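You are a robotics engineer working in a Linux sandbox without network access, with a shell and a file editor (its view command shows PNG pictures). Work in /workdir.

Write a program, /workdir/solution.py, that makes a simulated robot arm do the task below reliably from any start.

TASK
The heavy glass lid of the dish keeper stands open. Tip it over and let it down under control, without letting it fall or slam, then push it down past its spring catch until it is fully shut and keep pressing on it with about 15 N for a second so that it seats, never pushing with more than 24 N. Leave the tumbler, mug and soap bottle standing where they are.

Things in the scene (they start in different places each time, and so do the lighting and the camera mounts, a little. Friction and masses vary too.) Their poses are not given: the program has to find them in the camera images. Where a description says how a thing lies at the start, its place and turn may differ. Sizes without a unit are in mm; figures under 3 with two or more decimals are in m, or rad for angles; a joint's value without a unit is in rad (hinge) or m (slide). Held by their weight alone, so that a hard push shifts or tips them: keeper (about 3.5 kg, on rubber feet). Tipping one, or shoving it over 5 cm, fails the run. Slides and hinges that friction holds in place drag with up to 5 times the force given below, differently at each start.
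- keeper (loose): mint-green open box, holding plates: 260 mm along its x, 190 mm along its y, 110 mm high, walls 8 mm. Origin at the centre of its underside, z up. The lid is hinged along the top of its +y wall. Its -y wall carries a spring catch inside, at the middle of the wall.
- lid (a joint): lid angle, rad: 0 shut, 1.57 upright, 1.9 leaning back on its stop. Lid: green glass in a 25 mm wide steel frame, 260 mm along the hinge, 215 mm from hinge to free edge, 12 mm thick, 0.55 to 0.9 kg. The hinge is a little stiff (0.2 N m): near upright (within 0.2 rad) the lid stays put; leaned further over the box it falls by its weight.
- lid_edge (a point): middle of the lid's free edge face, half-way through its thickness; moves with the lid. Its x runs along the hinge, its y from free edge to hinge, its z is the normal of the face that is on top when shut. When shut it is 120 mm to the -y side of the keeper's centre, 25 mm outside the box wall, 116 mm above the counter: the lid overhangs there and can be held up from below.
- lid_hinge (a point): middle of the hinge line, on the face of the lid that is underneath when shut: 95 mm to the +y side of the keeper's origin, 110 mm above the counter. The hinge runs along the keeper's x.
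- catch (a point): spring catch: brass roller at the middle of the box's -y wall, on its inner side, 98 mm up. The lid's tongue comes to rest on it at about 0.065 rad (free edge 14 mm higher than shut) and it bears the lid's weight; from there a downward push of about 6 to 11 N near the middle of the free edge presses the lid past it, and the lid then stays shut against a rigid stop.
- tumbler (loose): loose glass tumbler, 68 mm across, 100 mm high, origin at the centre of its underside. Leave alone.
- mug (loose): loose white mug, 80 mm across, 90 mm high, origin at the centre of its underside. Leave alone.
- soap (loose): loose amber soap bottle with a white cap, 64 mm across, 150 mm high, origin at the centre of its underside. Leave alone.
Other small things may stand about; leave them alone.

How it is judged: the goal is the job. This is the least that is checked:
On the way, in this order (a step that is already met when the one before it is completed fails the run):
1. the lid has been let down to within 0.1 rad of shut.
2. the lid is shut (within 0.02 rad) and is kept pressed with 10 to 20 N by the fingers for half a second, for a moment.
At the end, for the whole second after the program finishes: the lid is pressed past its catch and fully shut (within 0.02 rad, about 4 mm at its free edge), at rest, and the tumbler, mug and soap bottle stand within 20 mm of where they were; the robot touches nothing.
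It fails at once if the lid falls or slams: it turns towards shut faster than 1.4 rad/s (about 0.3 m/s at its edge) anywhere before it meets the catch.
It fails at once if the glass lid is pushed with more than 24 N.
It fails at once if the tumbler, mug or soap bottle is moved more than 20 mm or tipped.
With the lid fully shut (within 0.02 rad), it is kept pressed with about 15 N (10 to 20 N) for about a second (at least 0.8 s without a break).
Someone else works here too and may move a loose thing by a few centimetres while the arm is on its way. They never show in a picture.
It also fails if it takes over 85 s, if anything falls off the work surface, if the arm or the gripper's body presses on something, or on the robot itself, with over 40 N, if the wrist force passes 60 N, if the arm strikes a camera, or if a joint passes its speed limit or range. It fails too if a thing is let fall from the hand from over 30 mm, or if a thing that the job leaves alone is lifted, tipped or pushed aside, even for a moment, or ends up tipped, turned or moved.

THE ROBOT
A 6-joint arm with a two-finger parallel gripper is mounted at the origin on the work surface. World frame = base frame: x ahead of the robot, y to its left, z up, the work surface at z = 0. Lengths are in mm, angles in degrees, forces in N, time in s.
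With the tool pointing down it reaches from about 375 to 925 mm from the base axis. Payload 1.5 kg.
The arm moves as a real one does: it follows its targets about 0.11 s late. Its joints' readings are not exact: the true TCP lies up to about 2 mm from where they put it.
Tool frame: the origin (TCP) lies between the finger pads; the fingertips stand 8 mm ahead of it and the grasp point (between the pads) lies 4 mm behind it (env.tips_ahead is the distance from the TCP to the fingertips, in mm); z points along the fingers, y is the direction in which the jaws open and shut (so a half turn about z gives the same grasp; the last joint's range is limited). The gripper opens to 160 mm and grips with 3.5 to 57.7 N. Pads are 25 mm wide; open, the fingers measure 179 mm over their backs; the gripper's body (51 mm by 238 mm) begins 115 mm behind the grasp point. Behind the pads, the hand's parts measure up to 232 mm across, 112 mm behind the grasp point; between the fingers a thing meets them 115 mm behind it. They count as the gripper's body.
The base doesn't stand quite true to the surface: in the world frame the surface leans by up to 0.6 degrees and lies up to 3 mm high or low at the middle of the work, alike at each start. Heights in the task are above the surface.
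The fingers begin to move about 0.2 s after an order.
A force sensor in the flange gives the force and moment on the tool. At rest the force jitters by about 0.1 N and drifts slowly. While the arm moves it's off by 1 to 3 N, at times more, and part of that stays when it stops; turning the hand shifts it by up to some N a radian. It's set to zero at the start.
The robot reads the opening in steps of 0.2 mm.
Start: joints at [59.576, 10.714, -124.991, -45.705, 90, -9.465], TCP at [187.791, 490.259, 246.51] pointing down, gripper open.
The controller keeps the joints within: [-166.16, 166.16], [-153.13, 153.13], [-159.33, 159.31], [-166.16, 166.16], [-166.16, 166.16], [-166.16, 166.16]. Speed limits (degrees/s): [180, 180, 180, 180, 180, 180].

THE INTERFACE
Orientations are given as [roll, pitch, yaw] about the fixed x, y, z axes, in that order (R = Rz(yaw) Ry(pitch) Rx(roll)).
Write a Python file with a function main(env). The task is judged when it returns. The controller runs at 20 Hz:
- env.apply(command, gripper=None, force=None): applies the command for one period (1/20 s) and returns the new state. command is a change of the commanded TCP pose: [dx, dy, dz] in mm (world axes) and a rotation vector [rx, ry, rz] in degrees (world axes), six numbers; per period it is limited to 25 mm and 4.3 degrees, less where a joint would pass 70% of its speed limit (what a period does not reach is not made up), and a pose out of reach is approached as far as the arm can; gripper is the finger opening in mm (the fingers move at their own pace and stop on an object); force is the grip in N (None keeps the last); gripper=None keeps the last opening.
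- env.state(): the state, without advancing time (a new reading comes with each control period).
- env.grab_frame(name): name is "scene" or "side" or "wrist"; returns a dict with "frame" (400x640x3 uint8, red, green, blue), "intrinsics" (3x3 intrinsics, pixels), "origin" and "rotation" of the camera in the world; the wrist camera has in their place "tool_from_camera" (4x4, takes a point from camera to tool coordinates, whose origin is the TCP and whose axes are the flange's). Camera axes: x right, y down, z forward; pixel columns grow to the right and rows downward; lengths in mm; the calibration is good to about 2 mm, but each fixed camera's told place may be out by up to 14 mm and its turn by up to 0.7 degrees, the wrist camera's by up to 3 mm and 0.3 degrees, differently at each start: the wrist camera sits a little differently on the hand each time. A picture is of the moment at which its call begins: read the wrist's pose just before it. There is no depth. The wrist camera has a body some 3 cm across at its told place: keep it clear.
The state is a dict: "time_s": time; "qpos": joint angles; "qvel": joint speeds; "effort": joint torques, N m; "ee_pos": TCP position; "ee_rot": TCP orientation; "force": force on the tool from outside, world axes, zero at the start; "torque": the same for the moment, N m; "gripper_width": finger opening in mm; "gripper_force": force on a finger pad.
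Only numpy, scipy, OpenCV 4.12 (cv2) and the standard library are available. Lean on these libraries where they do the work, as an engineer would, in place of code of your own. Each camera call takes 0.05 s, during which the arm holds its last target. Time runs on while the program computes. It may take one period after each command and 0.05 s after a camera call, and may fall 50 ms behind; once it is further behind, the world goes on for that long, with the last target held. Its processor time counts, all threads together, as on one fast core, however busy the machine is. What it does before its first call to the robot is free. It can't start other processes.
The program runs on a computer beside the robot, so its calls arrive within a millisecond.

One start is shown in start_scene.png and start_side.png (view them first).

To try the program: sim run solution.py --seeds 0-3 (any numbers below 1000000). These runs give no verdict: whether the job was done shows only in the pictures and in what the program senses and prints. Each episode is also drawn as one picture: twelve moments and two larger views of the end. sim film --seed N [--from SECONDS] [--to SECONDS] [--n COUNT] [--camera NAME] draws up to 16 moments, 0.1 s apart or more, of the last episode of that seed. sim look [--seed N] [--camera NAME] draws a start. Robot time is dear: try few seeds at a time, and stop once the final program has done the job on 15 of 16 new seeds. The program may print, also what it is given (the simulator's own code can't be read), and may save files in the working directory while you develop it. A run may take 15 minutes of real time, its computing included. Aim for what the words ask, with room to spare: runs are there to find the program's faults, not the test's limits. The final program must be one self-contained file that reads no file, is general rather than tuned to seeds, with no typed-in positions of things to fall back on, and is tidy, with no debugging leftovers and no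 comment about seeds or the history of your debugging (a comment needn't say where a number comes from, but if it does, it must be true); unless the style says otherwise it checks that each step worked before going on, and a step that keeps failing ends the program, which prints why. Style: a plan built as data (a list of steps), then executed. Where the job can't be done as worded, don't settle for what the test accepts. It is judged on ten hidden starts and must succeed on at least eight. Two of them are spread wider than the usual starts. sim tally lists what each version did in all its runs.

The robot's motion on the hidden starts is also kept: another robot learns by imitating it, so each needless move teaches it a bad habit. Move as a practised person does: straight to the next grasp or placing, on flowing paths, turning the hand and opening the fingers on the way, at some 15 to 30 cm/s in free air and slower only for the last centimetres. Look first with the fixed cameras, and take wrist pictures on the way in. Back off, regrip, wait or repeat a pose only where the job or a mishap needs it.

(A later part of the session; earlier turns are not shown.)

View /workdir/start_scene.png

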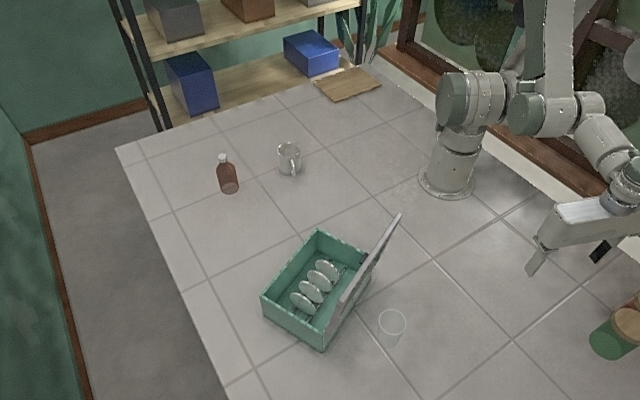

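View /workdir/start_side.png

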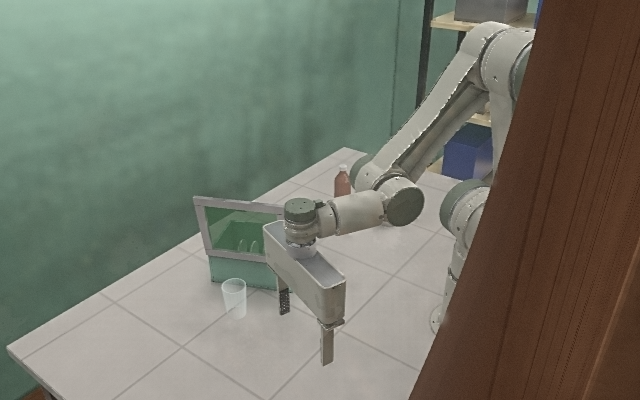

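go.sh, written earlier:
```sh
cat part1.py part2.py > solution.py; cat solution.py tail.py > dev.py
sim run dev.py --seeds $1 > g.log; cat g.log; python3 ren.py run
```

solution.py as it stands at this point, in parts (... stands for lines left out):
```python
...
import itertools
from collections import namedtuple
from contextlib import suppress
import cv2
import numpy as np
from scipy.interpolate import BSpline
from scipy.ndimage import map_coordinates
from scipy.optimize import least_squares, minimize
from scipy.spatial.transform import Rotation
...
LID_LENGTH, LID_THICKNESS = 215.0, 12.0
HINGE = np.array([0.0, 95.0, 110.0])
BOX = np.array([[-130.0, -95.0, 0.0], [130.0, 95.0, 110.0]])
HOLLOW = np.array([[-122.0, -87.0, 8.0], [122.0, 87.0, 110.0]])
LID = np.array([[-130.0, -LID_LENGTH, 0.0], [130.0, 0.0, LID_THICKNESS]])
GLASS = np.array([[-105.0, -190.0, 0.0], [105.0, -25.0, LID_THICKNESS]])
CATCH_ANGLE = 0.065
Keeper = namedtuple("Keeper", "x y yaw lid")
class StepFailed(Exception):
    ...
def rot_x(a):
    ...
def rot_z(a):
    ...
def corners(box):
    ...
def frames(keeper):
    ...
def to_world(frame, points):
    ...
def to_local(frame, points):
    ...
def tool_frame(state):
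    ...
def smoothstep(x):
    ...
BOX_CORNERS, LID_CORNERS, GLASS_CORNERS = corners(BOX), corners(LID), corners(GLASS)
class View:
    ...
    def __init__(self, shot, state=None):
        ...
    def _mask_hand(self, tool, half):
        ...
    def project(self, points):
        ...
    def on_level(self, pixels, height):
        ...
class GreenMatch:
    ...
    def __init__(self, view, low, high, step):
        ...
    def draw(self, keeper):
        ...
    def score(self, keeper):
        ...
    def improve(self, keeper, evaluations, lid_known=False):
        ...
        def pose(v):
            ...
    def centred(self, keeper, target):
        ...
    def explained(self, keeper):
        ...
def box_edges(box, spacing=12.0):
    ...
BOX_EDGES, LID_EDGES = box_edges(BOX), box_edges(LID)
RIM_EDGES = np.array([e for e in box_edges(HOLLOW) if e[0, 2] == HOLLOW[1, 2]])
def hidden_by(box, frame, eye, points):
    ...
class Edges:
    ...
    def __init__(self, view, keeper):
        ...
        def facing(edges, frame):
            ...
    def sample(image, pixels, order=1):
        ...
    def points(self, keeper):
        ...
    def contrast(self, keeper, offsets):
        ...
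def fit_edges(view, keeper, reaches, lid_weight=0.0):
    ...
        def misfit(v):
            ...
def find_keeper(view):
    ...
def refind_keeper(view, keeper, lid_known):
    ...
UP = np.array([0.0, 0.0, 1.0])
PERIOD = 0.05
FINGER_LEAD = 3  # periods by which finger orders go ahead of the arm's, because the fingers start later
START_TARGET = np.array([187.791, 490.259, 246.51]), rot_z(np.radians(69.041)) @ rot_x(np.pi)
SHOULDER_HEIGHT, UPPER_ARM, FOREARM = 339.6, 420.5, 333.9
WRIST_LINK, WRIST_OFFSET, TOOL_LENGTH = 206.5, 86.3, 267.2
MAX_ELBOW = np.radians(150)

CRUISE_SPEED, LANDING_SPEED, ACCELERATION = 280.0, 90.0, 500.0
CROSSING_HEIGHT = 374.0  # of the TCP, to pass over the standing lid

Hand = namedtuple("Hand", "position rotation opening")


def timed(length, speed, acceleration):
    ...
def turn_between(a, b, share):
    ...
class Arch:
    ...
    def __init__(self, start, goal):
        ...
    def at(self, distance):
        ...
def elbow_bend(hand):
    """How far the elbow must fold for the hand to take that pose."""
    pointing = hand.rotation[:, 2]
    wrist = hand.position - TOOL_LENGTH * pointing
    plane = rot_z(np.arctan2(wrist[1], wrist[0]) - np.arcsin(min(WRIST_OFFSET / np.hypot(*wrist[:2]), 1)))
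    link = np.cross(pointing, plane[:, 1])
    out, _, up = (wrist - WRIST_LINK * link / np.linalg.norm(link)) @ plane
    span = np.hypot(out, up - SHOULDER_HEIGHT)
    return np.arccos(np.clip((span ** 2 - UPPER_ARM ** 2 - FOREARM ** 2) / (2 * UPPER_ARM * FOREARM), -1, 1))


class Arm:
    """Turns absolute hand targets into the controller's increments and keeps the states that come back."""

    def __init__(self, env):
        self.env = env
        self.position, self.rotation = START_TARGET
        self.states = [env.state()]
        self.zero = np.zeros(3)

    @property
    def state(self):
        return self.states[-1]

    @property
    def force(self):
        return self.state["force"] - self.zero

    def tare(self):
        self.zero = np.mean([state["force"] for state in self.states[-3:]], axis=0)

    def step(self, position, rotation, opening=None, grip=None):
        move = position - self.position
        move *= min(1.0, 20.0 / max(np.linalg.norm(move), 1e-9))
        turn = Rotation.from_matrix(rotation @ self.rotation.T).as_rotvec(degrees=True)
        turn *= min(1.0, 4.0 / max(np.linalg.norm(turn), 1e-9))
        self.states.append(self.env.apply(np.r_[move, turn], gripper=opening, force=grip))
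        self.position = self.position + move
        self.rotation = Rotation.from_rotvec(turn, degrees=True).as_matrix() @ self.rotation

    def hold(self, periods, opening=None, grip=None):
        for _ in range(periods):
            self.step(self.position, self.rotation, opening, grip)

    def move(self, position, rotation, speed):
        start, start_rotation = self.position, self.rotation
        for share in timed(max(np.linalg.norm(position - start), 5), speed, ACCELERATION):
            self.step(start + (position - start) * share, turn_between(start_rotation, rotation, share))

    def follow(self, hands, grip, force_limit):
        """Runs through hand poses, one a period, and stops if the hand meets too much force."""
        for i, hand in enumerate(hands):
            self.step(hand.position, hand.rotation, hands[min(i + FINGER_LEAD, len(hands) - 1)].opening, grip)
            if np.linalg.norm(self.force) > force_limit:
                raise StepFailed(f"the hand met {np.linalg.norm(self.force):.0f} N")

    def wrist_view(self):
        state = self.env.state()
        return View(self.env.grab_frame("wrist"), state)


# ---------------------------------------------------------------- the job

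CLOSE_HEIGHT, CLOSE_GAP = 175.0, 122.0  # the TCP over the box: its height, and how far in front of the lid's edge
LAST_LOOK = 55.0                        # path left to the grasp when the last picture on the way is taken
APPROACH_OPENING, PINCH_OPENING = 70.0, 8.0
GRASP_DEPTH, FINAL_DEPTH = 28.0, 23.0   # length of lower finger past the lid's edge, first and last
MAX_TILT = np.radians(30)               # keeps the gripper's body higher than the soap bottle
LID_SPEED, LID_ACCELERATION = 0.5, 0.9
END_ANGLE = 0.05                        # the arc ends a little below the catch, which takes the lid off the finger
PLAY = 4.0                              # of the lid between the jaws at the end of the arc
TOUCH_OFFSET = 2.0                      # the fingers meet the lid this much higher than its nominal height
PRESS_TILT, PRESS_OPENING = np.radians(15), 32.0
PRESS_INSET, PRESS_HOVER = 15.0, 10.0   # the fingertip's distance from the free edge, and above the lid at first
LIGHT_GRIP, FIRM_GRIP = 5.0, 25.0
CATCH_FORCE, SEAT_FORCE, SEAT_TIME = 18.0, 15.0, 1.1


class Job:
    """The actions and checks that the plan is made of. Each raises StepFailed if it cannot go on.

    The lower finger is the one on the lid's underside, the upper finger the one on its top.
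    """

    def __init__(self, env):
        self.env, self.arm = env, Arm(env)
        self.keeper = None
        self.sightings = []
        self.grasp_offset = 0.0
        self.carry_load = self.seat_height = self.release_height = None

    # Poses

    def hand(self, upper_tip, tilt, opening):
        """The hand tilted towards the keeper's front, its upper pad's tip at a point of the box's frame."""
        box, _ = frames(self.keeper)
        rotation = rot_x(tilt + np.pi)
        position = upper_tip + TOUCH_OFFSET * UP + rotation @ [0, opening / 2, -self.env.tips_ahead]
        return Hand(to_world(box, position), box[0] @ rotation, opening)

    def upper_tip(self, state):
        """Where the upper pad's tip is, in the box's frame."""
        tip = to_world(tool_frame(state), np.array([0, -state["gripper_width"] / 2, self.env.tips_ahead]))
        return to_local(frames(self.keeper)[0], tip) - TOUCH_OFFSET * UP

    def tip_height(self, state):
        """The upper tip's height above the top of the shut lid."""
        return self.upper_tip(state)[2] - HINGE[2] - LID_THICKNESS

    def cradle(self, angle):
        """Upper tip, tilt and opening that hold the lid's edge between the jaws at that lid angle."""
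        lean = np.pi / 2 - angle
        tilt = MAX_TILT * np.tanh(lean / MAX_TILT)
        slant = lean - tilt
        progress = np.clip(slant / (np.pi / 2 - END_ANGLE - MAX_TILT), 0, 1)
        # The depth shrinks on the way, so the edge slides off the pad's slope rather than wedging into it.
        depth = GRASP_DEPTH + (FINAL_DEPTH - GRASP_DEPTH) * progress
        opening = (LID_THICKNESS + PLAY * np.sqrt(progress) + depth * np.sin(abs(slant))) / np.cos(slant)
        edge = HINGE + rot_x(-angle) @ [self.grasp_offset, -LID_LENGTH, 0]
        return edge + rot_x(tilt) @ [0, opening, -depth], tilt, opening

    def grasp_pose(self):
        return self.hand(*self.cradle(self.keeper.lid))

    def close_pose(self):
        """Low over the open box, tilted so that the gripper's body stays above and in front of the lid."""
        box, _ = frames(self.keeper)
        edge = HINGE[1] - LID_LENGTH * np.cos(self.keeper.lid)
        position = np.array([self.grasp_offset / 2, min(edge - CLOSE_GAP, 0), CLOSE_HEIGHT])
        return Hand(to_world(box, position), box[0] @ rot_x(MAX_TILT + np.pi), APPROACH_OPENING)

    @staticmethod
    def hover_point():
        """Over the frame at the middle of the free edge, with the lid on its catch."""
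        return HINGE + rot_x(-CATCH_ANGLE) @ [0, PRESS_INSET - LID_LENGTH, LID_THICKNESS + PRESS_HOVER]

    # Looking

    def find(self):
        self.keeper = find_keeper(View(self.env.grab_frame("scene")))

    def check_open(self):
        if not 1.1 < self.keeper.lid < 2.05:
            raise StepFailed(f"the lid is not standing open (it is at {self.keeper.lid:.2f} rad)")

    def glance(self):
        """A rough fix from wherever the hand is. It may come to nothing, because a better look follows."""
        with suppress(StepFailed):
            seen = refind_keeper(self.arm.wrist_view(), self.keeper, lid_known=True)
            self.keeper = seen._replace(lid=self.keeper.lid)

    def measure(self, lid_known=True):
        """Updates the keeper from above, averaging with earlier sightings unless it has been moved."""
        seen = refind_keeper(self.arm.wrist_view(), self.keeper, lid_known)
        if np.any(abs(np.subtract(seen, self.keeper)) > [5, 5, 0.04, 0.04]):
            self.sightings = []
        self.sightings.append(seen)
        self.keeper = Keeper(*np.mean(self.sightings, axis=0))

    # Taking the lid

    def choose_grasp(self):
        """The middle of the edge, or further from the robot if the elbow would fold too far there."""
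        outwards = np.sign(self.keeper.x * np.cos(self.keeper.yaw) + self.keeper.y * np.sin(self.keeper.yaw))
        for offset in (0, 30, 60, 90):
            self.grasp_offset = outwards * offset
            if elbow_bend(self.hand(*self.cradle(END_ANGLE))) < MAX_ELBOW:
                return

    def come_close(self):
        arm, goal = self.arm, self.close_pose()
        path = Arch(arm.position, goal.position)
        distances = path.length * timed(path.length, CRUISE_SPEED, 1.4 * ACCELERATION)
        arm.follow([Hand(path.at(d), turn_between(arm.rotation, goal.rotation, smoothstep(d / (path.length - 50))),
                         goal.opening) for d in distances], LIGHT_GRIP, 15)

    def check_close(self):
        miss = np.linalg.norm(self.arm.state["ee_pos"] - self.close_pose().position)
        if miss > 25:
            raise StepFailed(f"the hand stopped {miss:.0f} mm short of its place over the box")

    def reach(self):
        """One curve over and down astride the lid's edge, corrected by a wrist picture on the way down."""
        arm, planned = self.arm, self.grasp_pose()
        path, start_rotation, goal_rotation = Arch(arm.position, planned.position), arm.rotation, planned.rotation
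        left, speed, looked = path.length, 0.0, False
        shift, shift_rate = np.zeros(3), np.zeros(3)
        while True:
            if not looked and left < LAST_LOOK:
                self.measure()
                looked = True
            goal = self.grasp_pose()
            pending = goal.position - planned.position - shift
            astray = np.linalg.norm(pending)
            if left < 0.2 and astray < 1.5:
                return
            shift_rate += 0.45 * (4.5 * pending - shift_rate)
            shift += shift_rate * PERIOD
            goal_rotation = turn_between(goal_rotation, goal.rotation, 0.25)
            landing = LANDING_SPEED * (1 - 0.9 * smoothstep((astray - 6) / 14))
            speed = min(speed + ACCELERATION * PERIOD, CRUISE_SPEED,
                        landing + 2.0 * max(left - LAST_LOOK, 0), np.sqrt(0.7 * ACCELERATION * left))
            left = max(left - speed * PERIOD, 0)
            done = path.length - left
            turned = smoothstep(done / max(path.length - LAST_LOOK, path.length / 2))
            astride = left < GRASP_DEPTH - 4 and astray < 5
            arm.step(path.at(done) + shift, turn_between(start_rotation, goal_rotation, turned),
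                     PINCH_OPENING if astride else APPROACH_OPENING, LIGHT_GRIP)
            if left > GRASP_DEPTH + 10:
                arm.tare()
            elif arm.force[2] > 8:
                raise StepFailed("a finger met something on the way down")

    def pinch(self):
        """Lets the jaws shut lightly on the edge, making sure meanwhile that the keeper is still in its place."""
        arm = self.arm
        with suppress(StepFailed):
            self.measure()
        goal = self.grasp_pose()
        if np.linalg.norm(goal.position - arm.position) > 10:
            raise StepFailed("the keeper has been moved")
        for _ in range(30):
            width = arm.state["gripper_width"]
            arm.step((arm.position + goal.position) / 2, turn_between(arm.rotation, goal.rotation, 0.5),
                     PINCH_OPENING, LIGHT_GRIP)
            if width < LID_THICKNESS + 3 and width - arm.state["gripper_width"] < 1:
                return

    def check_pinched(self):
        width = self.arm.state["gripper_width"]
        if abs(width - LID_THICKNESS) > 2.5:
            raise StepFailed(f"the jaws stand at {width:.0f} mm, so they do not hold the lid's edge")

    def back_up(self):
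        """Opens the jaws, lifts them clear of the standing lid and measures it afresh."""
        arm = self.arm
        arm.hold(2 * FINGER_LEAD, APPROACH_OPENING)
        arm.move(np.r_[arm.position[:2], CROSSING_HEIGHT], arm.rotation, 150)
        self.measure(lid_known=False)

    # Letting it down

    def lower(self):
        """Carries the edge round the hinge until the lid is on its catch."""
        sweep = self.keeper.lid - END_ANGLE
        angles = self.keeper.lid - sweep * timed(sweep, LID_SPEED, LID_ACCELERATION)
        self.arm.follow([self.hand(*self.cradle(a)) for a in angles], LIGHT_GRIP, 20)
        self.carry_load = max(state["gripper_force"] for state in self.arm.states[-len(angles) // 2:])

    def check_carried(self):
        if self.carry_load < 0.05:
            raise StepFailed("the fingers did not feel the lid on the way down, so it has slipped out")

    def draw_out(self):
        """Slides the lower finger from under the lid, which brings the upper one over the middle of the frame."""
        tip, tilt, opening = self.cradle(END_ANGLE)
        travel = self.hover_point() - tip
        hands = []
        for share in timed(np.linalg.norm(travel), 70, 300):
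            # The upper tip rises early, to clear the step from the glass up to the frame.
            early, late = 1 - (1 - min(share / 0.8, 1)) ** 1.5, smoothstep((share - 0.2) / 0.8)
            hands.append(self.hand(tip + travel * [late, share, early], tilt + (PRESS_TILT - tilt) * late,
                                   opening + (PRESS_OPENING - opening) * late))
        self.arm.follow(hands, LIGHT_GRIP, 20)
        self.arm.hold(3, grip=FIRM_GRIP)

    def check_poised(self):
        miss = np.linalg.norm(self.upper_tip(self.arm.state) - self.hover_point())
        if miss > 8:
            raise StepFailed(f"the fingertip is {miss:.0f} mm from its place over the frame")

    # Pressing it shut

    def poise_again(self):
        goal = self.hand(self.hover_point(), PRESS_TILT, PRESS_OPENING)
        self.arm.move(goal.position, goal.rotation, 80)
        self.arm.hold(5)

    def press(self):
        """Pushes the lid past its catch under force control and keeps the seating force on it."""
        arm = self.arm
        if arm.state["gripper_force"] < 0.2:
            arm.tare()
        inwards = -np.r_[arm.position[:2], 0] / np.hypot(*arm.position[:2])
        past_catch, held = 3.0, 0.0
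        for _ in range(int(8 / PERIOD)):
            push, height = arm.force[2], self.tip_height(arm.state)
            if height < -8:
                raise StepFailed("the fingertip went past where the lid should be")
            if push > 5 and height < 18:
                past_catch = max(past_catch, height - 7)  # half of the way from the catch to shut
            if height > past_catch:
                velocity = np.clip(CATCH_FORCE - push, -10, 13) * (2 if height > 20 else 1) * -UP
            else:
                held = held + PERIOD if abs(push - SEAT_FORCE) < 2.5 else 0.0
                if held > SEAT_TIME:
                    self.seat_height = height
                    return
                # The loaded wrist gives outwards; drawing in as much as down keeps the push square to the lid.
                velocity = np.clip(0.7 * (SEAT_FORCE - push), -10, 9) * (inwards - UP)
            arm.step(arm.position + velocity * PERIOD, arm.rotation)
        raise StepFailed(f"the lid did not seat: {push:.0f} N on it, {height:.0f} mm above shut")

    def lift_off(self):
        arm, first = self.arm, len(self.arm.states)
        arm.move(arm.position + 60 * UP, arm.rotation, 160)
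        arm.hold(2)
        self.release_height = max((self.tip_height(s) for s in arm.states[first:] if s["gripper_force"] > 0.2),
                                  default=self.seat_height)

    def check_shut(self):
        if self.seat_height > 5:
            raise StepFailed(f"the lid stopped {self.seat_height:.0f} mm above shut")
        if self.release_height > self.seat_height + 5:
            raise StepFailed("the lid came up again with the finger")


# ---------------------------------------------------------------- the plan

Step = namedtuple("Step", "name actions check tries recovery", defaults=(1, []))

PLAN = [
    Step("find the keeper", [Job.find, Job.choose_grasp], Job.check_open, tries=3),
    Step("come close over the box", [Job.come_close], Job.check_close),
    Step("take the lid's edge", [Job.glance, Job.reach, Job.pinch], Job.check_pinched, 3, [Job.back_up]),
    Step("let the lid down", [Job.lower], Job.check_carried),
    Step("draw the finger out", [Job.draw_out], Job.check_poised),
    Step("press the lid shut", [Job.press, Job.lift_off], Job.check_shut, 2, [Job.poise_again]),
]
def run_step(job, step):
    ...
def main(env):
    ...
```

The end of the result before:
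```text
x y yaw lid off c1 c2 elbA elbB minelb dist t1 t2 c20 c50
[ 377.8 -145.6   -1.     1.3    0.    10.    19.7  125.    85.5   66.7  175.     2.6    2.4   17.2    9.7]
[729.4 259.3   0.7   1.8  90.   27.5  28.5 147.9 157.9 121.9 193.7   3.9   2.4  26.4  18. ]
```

```bash
cd /workdir; bash go.sh 179 | grep -v -e drawn -e printed -e ' H ' -e ' run$'; python3 summ.py 179; bash go.sh 200-206 | grep -v -e drawn -e printed -e ' H '; python3 summ.py $(seq 200 206)
```

```text
seed 179: ran (16.02 s, 0.07 s of it while the program computed)
  peaks (forces smoothed over 0.04 s; joint_speed as a share of its limit): {'wrist_N': 14.38, 'joint_speed': 0.59}
      scene [487.665 169.954  -0.405   1.683]
      seen [489.78  169.908  -0.387   1.682]
      seen [487.874 172.166  -0.395   1.671]
      seen [487.648 171.295  -0.391   1.673]
    The lid is shut and seated.
179 T 14.7 reach 5.0 | pinch F 3.4 | lower F 7.3 gf(2nd half) 0.6 end 0.0| draw F 3.0 gf 0.0 | catch z 136.2 pk 15.9 | shut z 123.6 (abs 123.6) pk 15.2  Fend [-1.6 -1.2 14.9] gf 7.0 in band 1.20 after -0.1 q3 -153
seed 200: ran (17.04 s, 0.09 s of it while the program computed)
  peaks (forces smoothed over 0.04 s; joint_speed as a share of its limit): {'wrist_N': 14.64, 'joint_speed': 0.39}
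      scene [629.483 -39.285  -0.565   1.614]
      seen [638.88  -22.128  -0.564   1.614]
      seen [635.128 -26.463  -0.561   1.611]
      seen [634.387 -27.149  -0.562   1.61 ]
    The lid is shut and seated.
seed 201: ran (16.43 s, 0.08 s of it while the program computed)
  peaks (forces smoothed over 0.04 s; joint_speed as a share of its limit): {'wrist_N': 14.36, 'joint_speed': 0.38}
      scene [577.154 141.668  -0.191   1.653]
      seen [581.783 139.513  -0.178   1.653]
      seen [580.585 139.626  -0.183   1.65 ]
      seen [580.357 139.661  -0.177   1.65 ]
    The lid is shut and seated.
seed 202: ran (16.65 s, 0.1 s of it while the program computed)
  peaks (forces smoothed over 0.04 s; joint_speed as a share of its limit): {'wrist_N': 14.45, 'joint_speed': 0.26}
      scene [576.829 -43.783   0.102   1.542]
      seen [573.308 -24.568   0.096   1.54 ]
      seen [574.002 -36.482   0.109   1.536]
      seen [573.856 -36.416   0.108   1.532]
    The lid is shut and seated.
seed 203: ran (16.87 s, 0.12 s of it while the program computed)
  peaks (forces smoothed over 0.04 s; joint_speed as a share of its limit): {'wrist_N': 14.43, 'joint_speed': 0.33}; upsets: ['keeper was moved 23 mm at 3.4 s']
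      scene [637.142  91.1    -0.321   1.542]
      seen [620.191 139.849  -0.329   1.542]
      seen [612.961 121.942  -0.322   1.537]
      seen [613.305 122.614  -0.329   1.534]
    The lid is shut and seated.
seed 204: ran (15.6 s, 0.1 s of it while the program computed)
  peaks (forces smoothed over 0.04 s; joint_speed as a share of its limit): {'wrist_N': 15.18, 'joint_speed': 0.36}
      scene [474.153  96.155  -0.09    1.437]
      seen [478.243 102.256  -0.077   1.436]
      seen [476.518  96.724  -0.069   1.433]
      seen [476.647  96.797  -0.073   1.434]
    The lid is shut and seated.
seed 205: ran (17.35 s)
  peaks (forces smoothed over 0.04 s; joint_speed as a share of its limit): {'wrist_N': 15.5, 'joint_speed': 0.27}; upsets: ['keeper was moved 21 mm at 3.5 s']
      scene [671.258 -57.178  -0.392   1.57 ]
      seen [679.73  -70.003  -0.402   1.57 ]
      seen [677.803 -69.657  -0.4     1.57 ]
      seen [677.735 -70.183  -0.401   1.573]
    The lid is shut and seated.
seed 206: ran (16.2 s, 0.1 s of it while the program computed)
  peaks (forces smoothed over 0.04 s; joint_speed as a share of its limit): {'wrist_N': 14.48, 'joint_speed': 0.32}; upsets: ['keeper was moved 22 mm at 3.0 s']
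      scene [499.946  71.803   0.026   1.718]
      seen [505.795  89.26    0.04    1.719]
      seen [504.838  90.132   0.036   1.713]
      seen [504.755  90.043   0.036   1.715]
    The lid is shut and seated.
7 run
200 T 15.7 reach 4.8 | pinch F 4.3 | lower F 7.0 gf(2nd half) 0.5 end 0.5| draw F 3.3 gf 0.0 | catch z 137.0 pk 15.2 | shut z 124.5 (abs 124.5) pk 15.1  Fend [ 1.8 -2.4 14.7] gf 7.4 in band 1.35 after -0.4 q3 -127
201 T 15.1 reach 3.6 | pinch F 3.1 | lower F 4.8 gf(2nd half) 1.1 end 0.1| draw F 2.5 gf 0.0 | catch z 136.1 pk 13.4 | shut z 123.4 (abs 123.4) pk 15.2  Fend [-0.3 -2.3 14.8] gf 7.3 in band 1.35 after -0.9 q3 -130
202 T 15.3 reach 4.4 | pinch F 10.4 | lower F 11.1 gf(2nd half) 0.5 end 0.0| draw F 3.1 gf 0.0 | catch z 137.1 pk 14.2 | shut z 124.6 (abs 124.6) pk 15.2  Fend [-1.1 -0.6 14.7] gf 7.3 in band 1.25 after 0.2 q3 -125
203   MOVED 23 mm at dist 185 come_close
203 T 15.6 reach 4.6 | pinch F 6.1 | lower F 6.4 gf(2nd half) 0.4 end 0.0| draw F 2.2 gf 0.0 | catch z 136.1 pk 16.6 | shut z 123.4 (abs 123.4) pk 15.0  Fend [ 1.7 -1.5 14.8] gf 7.1 in band 1.35 after 0.0 q3 -129
204 T 14.3 reach 2.4 | pinch F 7.1 | lower F 7.6 gf(2nd half) 1.5 end 1.1| draw F 2.2 gf 0.8 | catch z 136.8 pk 16.7 | shut z 124.2 (abs 124.2) pk 15.7  Fend [-3.5 -0.9 15.1] gf 7.2 in band 1.10 after -0.2 q3 -142
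205   MOVED 21 mm at dist 242 come_close
205 T 16.1 reach 4.3 | pinch F 6.3 | lower F 5.9 gf(2nd half) 0.7 end 0.2| draw F 2.0 gf 0.0 | catch z 137.4 pk 18.1 | shut z 124.6 (abs 124.6) pk 15.4  Fend [ 4.6 -2.8 14.4] gf 6.9 in band 1.45 after 0.1 q3 -125
206   MOVED 22 mm at dist 203 come_close
206 T 14.9 reach 4.3 | pinch F 4.7 | lower F 5.5 gf(2nd half) 0.5 end 0.0| draw F 2.7 gf 0.0 | catch z 136.7 pk 15.0 | shut z 124.0 (abs 124.0) pk 15.5  Fend [-3.4 -0.6 14.8] gf 7.1 in band 1.15 after 0.2 q3 -133
```

```bash
cd /workdir; python3 - <<'E'
import pickle,numpy as np
np.set_printoptions(precision=0,suppress=True,linewidth=200)
for n in (179,200,201):
    L=pickle.load(open(f'data/run{n}.pkl','rb'))['log']
    for p in ('come_close','reach','lower','draw_out','lift_off'):
        l=[s for s in L if s['ph']==p]; v=np.array([s['qvel'] for s in l]); i=np.argmax(abs(v).max(1)); print(n,p,abs(v).max(0),i,len(l),l[i]['qpos'],l[i]['ee_pos'],'end lag',np.round(l[-1]['ee_pos']-l[-1]['cmd'],1).tolist())
E
```

```bash
cd /workdir; ls -t pics | grep -m1 _179; cp pics/$(ls -t pics | grep -m1 _179) m.png
```

View /workdir/m.png

```text
179 come_close [46. 60. 32. 83. 21. 25.] 45 56 [  -5.    6. -139.  -63.  118.   17.] [494. 167. 286.] end lag [-1.0, -1.0, -2.0]
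179 reach [ 30.  56.  65. 106.  47.  28.] 14 47 [   0.    6. -132.  -56.  107.   25.] [503. 168. 285.] end lag [-0.1, -0.1, 1.7]
179 lower [19. 24. 34. 35. 24. 17.] 12 76 [  15.   14. -108.  -33.   92.   38.] [552. 249. 308.] end lag [0.4, -1.0, -0.2]
179 draw_out [16. 25.  4. 20. 30. 14.] 14 26 [ -16.   27. -150.  -90.  113.    7.] [461.  65. 144.] end lag [-0.1, 0.3, 0.4]
179 lift_off [ 0. 46.  9. 51.  6.  1.] 8 16 [ -13.   21. -152.  -85.  105.   10.] [432.  60. 151.] end lag [-1.0, 0.1, -0.0]
200 come_close [45. 38. 21. 55. 16. 19.] 61 72 [ -25.   17. -119.  -49.  119.    6.] [613. -48. 285.] end lag [-2.8, 0.1, -2.8]
200 reach [32. 34. 52. 71. 43. 29.] 16 48 [ -19.   15. -110.  -39.  106.   14.] [627. -42. 314.] end lag [-0.1, -0.1, 1.5]
200 lower [18. 15. 28. 28. 26. 16.] 12 74 [ -5.  23. -96. -32.  95.  27.] [680.  45. 308.] end lag [0.3, -0.5, 0.8]
200 draw_out [13. 15.  7. 16. 35. 12.] 13 23 [ -30.   31. -126.  -68.  112.    2.] [ 576. -120.  145.] end lag [-0.4, 0.4, 0.3]
200 lift_off [ 0. 25.  6. 28.  5.  1.] 8 16 [ -28.   29. -127.  -66.  105.    4.] [ 559. -126.  149.] end lag [-0.9, 0.2, -0.8]
201 come_close [43. 39. 23. 58. 20. 16.] 50 61 [  -8.   13. -122.  -45.  119.    1.] [568. 137. 284.] end lag [-2.7, -0.6, -2.5]
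201 reach [32. 35. 49. 68. 48. 30.] 15 47 [  -2.   12. -116.  -41.  106.    9.] [577. 142. 300.] end lag [-0.1, -0.2, 1.4]
201 lower [20. 15. 24. 22. 26. 18.] 14 76 [  10.   17. -105.  -34.   95.   21.] [594. 219. 307.] end lag [0.8, -0.2, 1.1]
201 draw_out [13. 13.  3. 10. 34. 15.] 13 23 [ -16.   29. -128.  -65.  112.   -6.] [561.  31. 145.] end lag [-0.2, 0.3, 0.4]
201 lift_off [ 0. 26.  7. 30.  5.  1.] 8 16 [ -14.   26. -129.  -64.  105.   -4.] [548.  21. 150.] end lag [-0.8, 0.0, -0.6]
```

```text
film_58_179.png
```

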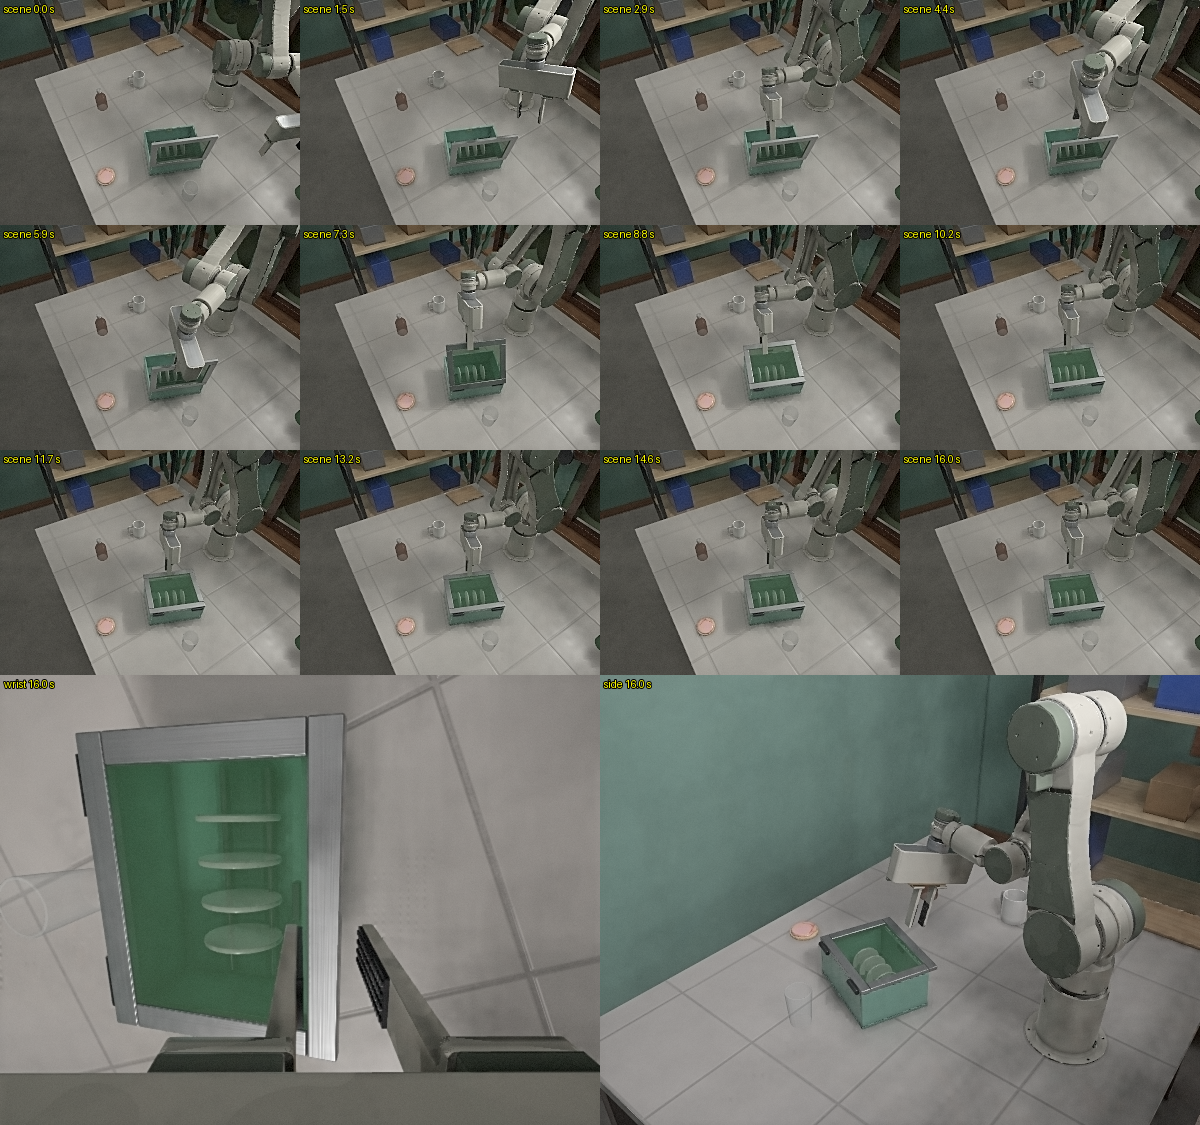

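```bash
cd /workdir; cat > fl.py <<'E'
import pickle,sys
from solution import *
for n in sys.argv[1:]:
    L=[s for s in pickle.load(open(f'data/run{n}.pkl','rb'))['log'] if s['ph']=='lower']; k=L[0]['k']; k=k if len(k)==4 else (k[0],k[1],k[3],k[4])
    class E: tips_ahead=8; state=lambda s:{}
    j=Job(E()); j.keeper=Keeper(*k); A=np.linspace(0,1.9,400); T=np.array([j.cradle(a)[0][1:] for a in A])
    th=[A[np.argmin(np.linalg.norm(T-j.upper_tip(s)[1:],axis=1))] for s in L]; g=np.array([s['gripper_force'] for s in L])
    runs=[(i,len(list(x))) for i,x in ((lambda l:(l[0],l))(list(x)) for z,x in itertools.groupby(range(len(g)),lambda i:g[i]<.02) if z)]
    out=[]
    for i,m in runs:
        if i>8 and i+m<len(g)-3:
            kk=np.sqrt(68*np.sin(th[i])); out.append('th %.2f T %.2f w~%.2f land %.1f'%(th[i],m*.05,.5*np.cosh(kk*m*.05),g[i+m:i+m+2].max()))
    print(n,out,' '.join('%.1f'%x for x in g[10::4]))
E
python3 fl.py 0 1 3 4 5 6 7 8 10 11 12 13 14 15 179 200 201 202 203 204 205 206
```

```text
0 ['th 0.68 T 0.20 w~0.99 land 0.3'] 2.6 2.0 1.4 1.2 1.0 0.8 0.6 0.3 0.2 0.0 0.0 0.2 0.3 0.4 0.4 0.6 0.0
1 ['th 0.86 T 0.15 w~0.82 land 0.2'] 1.0 0.8 0.6 0.4 0.3 0.1 0.0 0.2 0.3 0.3 0.4 0.4 0.5 0.7 0.6
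3 [] 2.1 2.0 1.8 1.6 1.3 1.1 1.0 1.1 1.0 0.9 0.8 0.8 0.8 0.7 0.6
4 ['th 1.10 T 0.15 w~0.88 land 1.2'] 1.9 0.6 0.4 0.2 0.1 1.2 0.3 0.3 0.4 0.5 0.6 0.6 0.7 0.7 0.9 0.8
5 ['th 0.57 T 0.20 w~0.92 land 0.3'] 1.2 1.0 0.8 0.6 0.5 0.3 0.2 0.1 0.0 0.1 0.2 0.3 0.3 0.4 0.0
6 ['th 0.75 T 0.25 w~1.42 land 0.3'] 2.5 3.5 1.2 1.0 0.9 0.7 0.5 0.3 0.2 0.0 0.0 0.3 0.3 0.4 0.4 0.5 0.6 0.1
7 ['th 1.15 T 0.20 w~1.26 land 0.2'] 0.7 0.5 0.3 0.0 0.2 0.4 0.8 1.1 1.2 1.2 1.1 0.9 1.0 1.1 1.1
8 [] 6.1 4.6 2.1 2.0 2.1 2.0 1.8 1.4 1.2 1.4 1.3 1.2 1.1 1.1 1.0 1.0 0.9
10 ['th 0.94 T 0.20 w~1.16 land 0.2'] 4.8 0.7 0.6 0.4 0.3 0.1 0.0 0.2 0.3 0.3 0.5 0.6 0.7 0.7 0.9 0.6
11 [] 2.0 1.8 1.6 1.4 1.1 0.9 0.7 0.6 0.6 0.5 0.4 0.2 0.1 0.0 0.0
12 [] 1.6 1.6 1.5 1.4 1.1 0.9 0.8 0.8 0.7 0.6 0.6 0.5 0.4 0.3 0.2
13 ['th 0.69 T 0.20 w~1.00 land 1.9'] 1.4 1.1 0.9 0.7 0.5 0.3 0.2 0.0 1.9 0.3 0.4 0.5 0.5 0.6 0.0
14 ['th 0.68 T 0.15 w~0.76 land 1.4'] 2.8 1.3 1.1 0.9 0.7 0.5 0.3 0.2 0.1 0.0 0.2 0.3 0.4 0.6 0.6 0.6
15 ['th 0.85 T 0.20 w~1.11 land 0.5'] 6.0 0.8 0.7 0.5 0.4 0.3 0.1 0.0 0.2 0.3 0.3 0.4 0.5 0.6 0.8 0.4
179 [] 3.4 1.5 1.2 1.2 1.2 1.0 0.8 0.6 0.5 0.5 0.4 0.3 0.2 0.1 0.0 0.0 0.0
200 ['th 0.70 T 0.20 w~1.01 land 0.2'] 5.0 1.2 1.0 0.9 0.7 0.5 0.3 0.2 0.0 0.0 0.2 0.3 0.4 0.4 0.5 0.5
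201 ['th 1.21 T 0.10 w~0.67 land 0.5'] 1.5 0.5 0.3 0.1 0.5 0.3 0.5 0.7 0.7 0.7 0.7 0.8 0.9 0.9 1.0 1.1 0.0
202 ['th 0.58 T 0.25 w~1.21 land 0.2'] 1.4 1.3 1.1 0.9 0.7 0.5 0.3 0.3 0.1 0.0 0.2 0.3 0.3 0.4 0.4 0.0
203 ['th 0.50 T 0.25 w~1.11 land 0.4'] 1.6 1.4 1.3 1.2 0.8 0.7 0.5 0.4 0.3 0.1 0.0 0.3 0.3 0.3 0.4 0.0
204 [] 2.1 2.2 1.9 1.8 1.6 1.3 1.5 1.4 1.3 1.2 1.2 1.1 1.1 1.1 1.0
205 [] 1.8 1.4 1.4 1.3 1.0 0.8 0.7 0.6 0.6 0.5 0.4 0.4 0.3 0.1 0.1 0.1
206 ['th 0.71 T 0.20 w~1.01 land 0.2'] 3.8 1.0 0.9 0.9 0.7 0.5 0.4 0.2 0.1 0.0 0.0 0.2 0.2 0.3 0.4 0.5 0.0
```

```bash
cd /workdir; python3 - <<'E'
def rep(a,b):
    global s
    assert s.count(a)==1,a
    s=s.replace(a,b)
s=open('part2.py').read()
rep("PLAY * np.sqrt(progress)","PLAY * progress ** 1.5")
rep("0.5, 0.9\n","0.4, 0.8\n")
rep("        opening = (LID_THICKNESS","        # Little play early on: the lid falls across it when it passes from the upper finger to the lower.\n        opening = (LID_THICKNESS")
rep("CRUISE_SPEED, LANDING_SPEED, ACCELERATION = 280.0, 90.0, 500.0","CRUISE_SPEED, NEAR_SPEED, LANDING_SPEED, ACCELERATION = 280.0, 220.0, 90.0, 500.0")
rep("ACCELERATION * PERIOD, CRUISE_SPEED,","ACCELERATION * PERIOD, NEAR_SPEED,")
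rep("CLOSE_HEIGHT, CLOSE_GAP = 175.0, 122.0  # the TCP over the box: its height, and how far in front of the lid's edge",
"CLOSE_RANGE, CLOSE_GAP = 170.0, 122.0   # the TCP over the box: from the keeper's origin, in front of the lid's edge\nCLOSE_FLOOR = 158.0                     # its least height there, which keeps the fingers above the rim")
rep('''        position = np.array([self.grasp_offset / 2, min(edge - CLOSE_GAP, 0), CLOSE_HEIGHT])
''','''        x, y = self.grasp_offset / 2, min(edge - CLOSE_GAP, 0)
        position = np.array([x, y, np.sqrt(max(CLOSE_RANGE ** 2 - x ** 2 - y ** 2, CLOSE_FLOOR ** 2))])
''')
rep("PRESS_TILT, PRESS_OPENING = np.radians(15), 32.0","PRESS_TILTS, PRESS_OPENING = np.radians([15, 10, 5]), 32.0")
rep("        self.grasp_offset = 0.0\n","        self.grasp_offset, self.press_tilt = 0.0, PRESS_TILTS[0]\n")
rep('''    def choose_grasp(self):
        """The middle of the edge, or further from the robot if the elbow would fold too far there."""''','''    def choose_poses(self):
        """Where the elbow would fold too far, the grasp moves along the edge and the press is more upright."""''')
rep('''< MAX_ELBOW:
                return
''','''< MAX_ELBOW:
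                break
        for tilt in PRESS_TILTS:
            self.press_tilt = tilt
            if elbow_bend(self.hand(self.hover_point(), tilt, PRESS_OPENING)) < MAX_ELBOW:
                break
''')
rep("Job.choose_grasp","Job.choose_poses")
rep("(PRESS_TILT - tilt)","(self.press_tilt - tilt)")
rep("self.hover_point(), PRESS_TILT, PRESS","self.hover_point(), self.press_tilt, PRESS")
rep('''    def hold(self''','''    def resync(self):
        """With the arm at rest, takes note of any motion the controller dropped at a joint's speed limit."""
        rotation, position = tool_frame(self.env.state())
        if np.linalg.norm(position - self.position) > 6:
            self.position, self.rotation = position, rotation

    def hold(self''')
rep("            self.keeper = seen._replace(lid=self.keeper.lid)\n","            self.keeper = seen._replace(lid=self.keeper.lid)\n        self.arm.resync()\n")
rep('''            self.measure()
        goal = self.grasp_pose()
''','''            self.measure()
        arm.resync()
        goal = self.grasp_pose()
''')
rep('"the keeper has been moved"','"the lid\'s edge is no longer where the hand is"')
open('part2.py','w').write(s)
E
sed -i 's/choose_grasp/choose_poses/' clear.py; sed -i 's/\.5\*np.cosh/.4*np.cosh/' fl.py; cat part1.py part2.py > solution.py; python3 clear.py; for s in 6 7 179; do bash go.sh $s | grep -v -e drawn -e printed -e ' H ' -e ' run$' -e seen -e scene; python3 summ.py $s; done; python3 fl.py 6 7 179
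```

```text
x y yaw lid off c1 c2 elbA elbB minelb dist t1 t2 c20 c50
[ 377.8 -145.6   -1.     1.3    0.     9.4   18.3  125.    85.5   66.9  170.     2.6    2.5   17.2    9.1]
[729.4 259.3   0.7   1.8  90.   25.5  27.4 148.8 151.8 121.9 178.5   3.9   2.6  27.4  16.9]
seed 6: ran (17.32 s, 0.12 s of it while the program computed)
  peaks (forces smoothed over 0.04 s; joint_speed as a share of its limit): {'wrist_N': 14.51, 'joint_speed': 0.36}
    The lid is shut and seated.
6 T 16.0 reach 4.1 | pinch F 2.8 | lower F 6.2 gf(2nd half) 0.6 end 0.0| draw F 3.0 gf 0.0 | catch z 136.8 pk 13.7 | shut z 124.2 (abs 124.2) pk 15.3  Fend [-2.4 -1.3 15. ] gf 7.2 in band 1.20 after 0.1 q3 -140
seed 7: ran (16.7 s, 0.1 s of it while the program computed)
  peaks (forces smoothed over 0.04 s; joint_speed as a share of its limit): {'wrist_N': 14.71, 'joint_speed': 0.38}
    The lid is shut and seated.
7 T 15.4 reach 4.5 | pinch F 4.2 | lower F 4.7 gf(2nd half) 1.1 end 0.0| draw F 2.6 gf 0.0 | catch z 137.4 pk 11.4 | shut z 124.7 (abs 124.7) pk 15.6  Fend [-4.2 -0.3 15. ] gf 7.2 in band 1.15 after 0.2 q3 -141
seed 179: ran (16.95 s)
  peaks (forces smoothed over 0.04 s; joint_speed as a share of its limit): {'wrist_N': 14.85, 'joint_speed': 0.47}
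    The lid is shut and seated.
179 T 15.7 reach 3.6 | pinch F 5.1 | lower F 6.8 gf(2nd half) 0.6 end 0.0| draw F 3.3 gf 0.0 | catch z 136.3 pk 16.2 | shut z 123.8 (abs 123.8) pk 15.2  Fend [-2.1 -0.2 15. ] gf 7.4 in band 1.20 after -0.2 q3 -151
6 ['th 0.77 T 0.20 w~0.84 land 0.2'] 2.8 4.2 4.5 3.5 1.5 0.9 0.7 0.5 0.4 0.3 0.2 0.0 0.0 0.2 0.2 0.3 0.3 0.4 0.4 0.5 0.2 0.0
7 ['th 1.15 T 0.15 w~0.71 land 0.2'] 1.8 0.6 0.3 0.1 0.0 0.2 0.4 0.5 0.5 0.6 0.7 0.7 0.8 0.8 0.9 1.0 1.1 1.1 0.0
179 [] 4.1 2.6 1.3 1.2 1.2 1.2 1.0 0.8 0.7 0.6 0.5 0.5 0.4 0.3 0.3 0.2 0.1 0.1 0.0 0.0 0.0
```

```bash
cd /workdir; sed -n 1,262p solution.py; awk 'length>120' solution.py; python3 -m pyflakes solution.py 2>&1 | head -3; grep -c '' solution.py
```

```text
"""Let the dish keeper's glass lid down, press it past its catch and seat it.

The jaws take the lid's free edge from above and carry it round the hinge. The hand tilts only part of
the way with it, so that its body stays above whatever stands in front of the keeper; the jaws open to
match, and the lid ends up lying on the lower finger by its overhang. That finger is drawn out, which
leaves the lid on its catch and the upper fingertip over the steel frame, where it presses.

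The keeper may be shifted by someone else as the hand comes close to it, and a shift with the lid between
the jaws knocks or drops the lid. The hand therefore comes close over the box first, touching nothing,
and measures the keeper again from there before it takes the lid.

Lengths are in mm, angles in rad, forces in N, times in s.
"""
import itertools
from collections import namedtuple
from contextlib import suppress

import cv2
import numpy as np
from scipy.interpolate import BSpline
from scipy.ndimage import map_coordinates
from scipy.optimize import least_squares, minimize
from scipy.spatial.transform import Rotation

cv2.setNumThreads(1)

# The keeper. Boxes are (low corner, high corner); the lid's own frame has its origin on the hinge.
LID_LENGTH, LID_THICKNESS = 215.0, 12.0
HINGE = np.array([0.0, 95.0, 110.0])
BOX = np.array([[-130.0, -95.0, 0.0], [130.0, 95.0, 110.0]])
HOLLOW = np.array([[-122.0, -87.0, 8.0], [122.0, 87.0, 110.0]])
LID = np.array([[-130.0, -LID_LENGTH, 0.0], [130.0, 0.0, LID_THICKNESS]])
GLASS = np.array([[-105.0, -190.0, 0.0], [105.0, -25.0, LID_THICKNESS]])
CATCH_ANGLE = 0.065

Keeper = namedtuple("Keeper", "x y yaw lid")


class StepFailed(Exception):
    """A step did not work; the message says why."""


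# ---------------------------------------------------------------- geometry

def rot_x(a):
    c, s = np.cos(a), np.sin(a)
    return np.array([[1, 0, 0], [0, c, -s], [0, s, c]])


def rot_z(a):
    c, s = np.cos(a), np.sin(a)
    return np.array([[c, -s, 0], [s, c, 0], [0, 0, 1]])


def corners(box):
    return np.array(list(itertools.product(*np.transpose(box))), float)


def frames(keeper):
    """World (rotation, origin) of the box and of the lid."""
    x, y, yaw, lid = keeper
    rot, origin = rot_z(yaw), np.array([x, y, 0.0])
    return (rot, origin), (rot @ rot_x(-lid), origin + rot @ HINGE)


def to_world(frame, points):
    return points @ frame[0].T + frame[1]


def to_local(frame, points):
    return (points - frame[1]) @ frame[0]


def tool_frame(state):
    return Rotation.from_euler("xyz", state["ee_rot"], degrees=True).as_matrix(), np.array(state["ee_pos"])


def smoothstep(x):
    x = np.clip(x, 0.0, 1.0)
    return x * x * (3 - 2 * x)


# ---------------------------------------------------------------- vision

BOX_CORNERS, LID_CORNERS, GLASS_CORNERS = corners(BOX), corners(LID), corners(GLASS)


class View:
    """A picture with its camera. A wrist picture needs the robot's state at the time it was taken."""

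    def __init__(self, shot, state=None):
        k = np.asarray(shot["intrinsics"])
        self.focal, self.centre = np.diag(k)[:2], k[:2, 2]
        rgb = cv2.GaussianBlur(shot["frame"].astype(np.float32), (0, 0), 0.7)
        red, green = rgb[..., 0], rgb[..., 1]
        self.usable = np.ones(red.shape, np.uint8)
        if state is None:
            self.frame = (Rotation.from_euler("xyz", shot["rotation"], degrees=True).as_matrix(),
                          np.array(shot["origin"]))
        else:
            tool, mount = tool_frame(state), np.asarray(shot["tool_from_camera"])
            self.frame = tool[0] @ mount[:3, :3], to_world(tool, mount[:3, 3])
            self._mask_hand(tool, state["gripper_width"] / 2)
        level = np.median(green[::8, ::8])
        ratio = (green - red) / (green + red + 10)
        sparse = ratio[::8, ::8]
        self.greenness = ratio - np.median(sparse[abs(sparse) < 0.08])  # relative to the greys in the picture
        self.chroma = (green - red) / level
        self.brightness = cv2.cvtColor(rgb, cv2.COLOR_RGB2GRAY) / level

    def _mask_hand(self, tool, half):
        parts = [[[-30, -125, -150], [30, 125, -104]],
                 [[-16, half - 4, -115], [16, half + 15, 12]],
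                 [[-16, -half - 15, -115], [16, -half + 4, 12]]]
        for part in parts:
            pixels = self.project(to_world(tool, corners(part))).astype(np.int32)
            cv2.fillConvexPoly(self.usable, cv2.convexHull(pixels), 0)

    def project(self, points):
        local = to_local(self.frame, points)
        return local[:, :2] / np.maximum(local[:, 2:], 1.0) * self.focal + self.centre

    def on_level(self, pixels, height):
        """Where the rays through the pixels meet the level plane at that height."""
        rays = np.c_[(pixels - self.centre) / self.focal, np.ones(len(pixels))] @ self.frame[0].T
        return self.frame[1] + rays * (height - self.frame[1][2]) / rays[:, 2:]


class GreenMatch:
    """Compares the green in a window of a picture with the green a keeper in a given pose would show."""

    def __init__(self, view, low, high, step):
        self.view, self.step = view, step
        self.low = np.maximum(low, 0).astype(int)
        window = np.s_[self.low[1]:max(int(high[1]), 0):step, self.low[0]:max(int(high[0]), 0):step]
        self.votes = np.clip((view.greenness[window] - 0.05) / 0.035, -1, 1) * view.usable[window]
        if (self.votes > 0).sum() * step ** 2 < 500:
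            raise StepFailed("nothing green where the keeper should be")

    def draw(self, keeper):
        box, lid = frames(keeper)
        points = np.vstack([to_world(box, BOX_CORNERS), to_world(lid, LID_CORNERS), to_world(lid, GLASS_CORNERS)])
        pixels = np.round((self.view.project(points) - self.low) * 16 / self.step).astype(np.int32)
        near_face = int(to_local(lid, self.view.frame[1])[2] > LID_THICKNESS / 2)
        mask = np.zeros(self.votes.shape, np.uint8)
        for part, green in ((pixels[:8], 1), (pixels[8:16], 0), (pixels[16 + near_face::2].copy(), 1)):
            cv2.fillConvexPoly(mask, cv2.convexHull(part), green, shift=4)
        return mask

    def score(self, keeper):
        mask = self.draw(keeper)
        return cv2.mean(self.votes, mask)[0] * cv2.countNonZero(mask)

    def improve(self, keeper, evaluations, lid_known=False):
        free = 3 if lid_known else 4

        def pose(v):
            return Keeper(*v, *keeper[free:])

        simplex = np.array(keeper[:free]) + np.vstack([np.zeros(free), np.diag([12, 12, 0.08, 0.08][:free])])
        return pose(minimize(lambda v: -self.score(pose(v)), simplex[0], method="Nelder-Mead",
                             options={"initial_simplex": simplex, "maxfev": evaluations}).x)

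    def centred(self, keeper, target):
        """The keeper, shifted so that the middle of its green falls on the target pixel."""
        moments = cv2.moments(self.draw(keeper), True)
        if not moments["m00"]:
            return keeper
        middle = np.array([moments["m10"], moments["m01"]]) / moments["m00"] * self.step + self.low
        to, at = self.view.on_level(np.array([target, middle]), HINGE[2])
        return keeper._replace(x=keeper.x + to[0] - at[0], y=keeper.y + to[1] - at[1])

    def explained(self, keeper):
        return self.score(keeper) / self.votes.clip(0).sum()


def box_edges(box, spacing=12.0):
    """Points along a box's edges, each with its edge's direction and the normals of its two faces."""
    rows, axes = [], np.eye(3)
    for along in range(3):
        a, b = (i for i in range(3) if i != along)
        for i, j in itertools.product((0, 1), repeat=2):
            for t in np.arange(box[0, along] + spacing / 2, box[1, along] - 3, spacing):
                rows.append([axes[along] * t + axes[a] * box[i, a] + axes[b] * box[j, b],
                             axes[along], axes[a] * (2 * i - 1), axes[b] * (2 * j - 1)])
    return np.array(rows)


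BOX_EDGES, LID_EDGES = box_edges(BOX), box_edges(LID)
RIM_EDGES = np.array([e for e in box_edges(HOLLOW) if e[0, 2] == HOLLOW[1, 2]])


def hidden_by(box, frame, eye, points):
    """Whether the line from the eye to each point passes through the box."""
    start = to_local(frame, eye)
    with np.errstate(divide="ignore", invalid="ignore"):
        t = (box[:, None] - start) / (to_local(frame, points) - start)
    return t.min(0).max(1) < np.minimum(t.max(0).min(1), 1.0)


class Edges:
    """The points on the keeper's edges that a view should show."""

    def __init__(self, view, keeper):
        box, lid = frames(keeper)
        eye = view.frame[1]

        def facing(edges, frame):
            return np.einsum("nk,nfk->nf", to_local(frame, eye) - edges[:, 0], edges[:, 2:]) > 0

        outline = BOX_EDGES[facing(BOX_EDGES, box).sum(1) == 1]
        groups = [outline, RIM_EDGES, LID_EDGES[facing(LID_EDGES, lid).any(1)]]
        edges = np.vstack(groups)
        group = np.repeat(range(3), [len(g) for g in groups])
        self.view, self.local, self.on_lid = view, edges[:, 0], group == 2
        points = self.points(keeper)
        pixels = view.project(points)
        self.local = edges[:, 0] + edges[:, 1]
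        tangents = view.project(self.points(keeper)) - pixels
        lengths = np.linalg.norm(tangents, axis=1)
        hidden = np.where(self.on_lid, hidden_by(BOX + [[2], [-2]], box, eye, points),
                          hidden_by(LID + [[-4], [4]], lid, eye, points))
        keep = ~hidden & (lengths > 0.12) & (self.sample(view.usable, pixels, 0) > 0)
        self.local, self.on_lid = edges[keep, 0], self.on_lid[keep]
        self.normals = tangents[keep, ::-1] * [1, -1] / lengths[keep, None]
        inwards = view.project(to_world(box, BOX.mean(0)[None])) - pixels[keep]
        self.normals *= np.where((self.normals * inwards).sum(1) < 0, -1, 1)[:, None]
        self.group = group[keep]

    @staticmethod
    def sample(image, pixels, order=1):
        return map_coordinates(image, [pixels[..., 1], pixels[..., 0]], order=order,
                               mode="nearest" if order else "constant")

    def points(self, keeper):
        box, lid = frames(keeper)
        return np.where(self.on_lid[:, None], to_world(lid, self.local), to_world(box, self.local))

    def contrast(self, keeper, offsets):
        """Contrast across each edge point, at evenly spaced offsets (pixels) from where it should be."""
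        pixels = self.view.project(self.points(keeper))
        line = pixels[:, None] + offsets[:, None] * self.normals[:, None]
        chroma, brightness = (np.gradient(self.sample(image, line), offsets[1] - offsets[0], axis=1)
                              for image in (self.view.chroma, self.view.brightness))
        # The outline turns green inwards, the rim differs from the walls in shade, the lid shows either way.
        by_group = [chroma.clip(0), 0.4 * abs(brightness), np.hypot(chroma, 0.4 * brightness)]
        return pixels, np.choose(self.group[:, None], by_group)


def fit_edges(view, keeper, reaches, lid_weight=0.0):
    """Pulls the model on to the picture's edges; returns it and the share of its edge points that agree.

    Each reach is one pass's search distance in pixels. lid_weight (pixels per rad) holds the lid's angle.
    """
    lid = keeper.lid
    for reach in reaches:
        edges = Edges(view, keeper)
        offsets = np.arange(-reach, reach + 0.1, 0.5)
        pixels, contrast = edges.contrast(keeper, offsets)
        peak = np.argmax(contrast * np.exp(-0.5 * (offsets / reach) ** 2), axis=1)
        found = (contrast[np.arange(len(peak)), peak] > 0.008) & (abs(offsets[peak]) < reach)
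        if found.sum() < 25:
721
```

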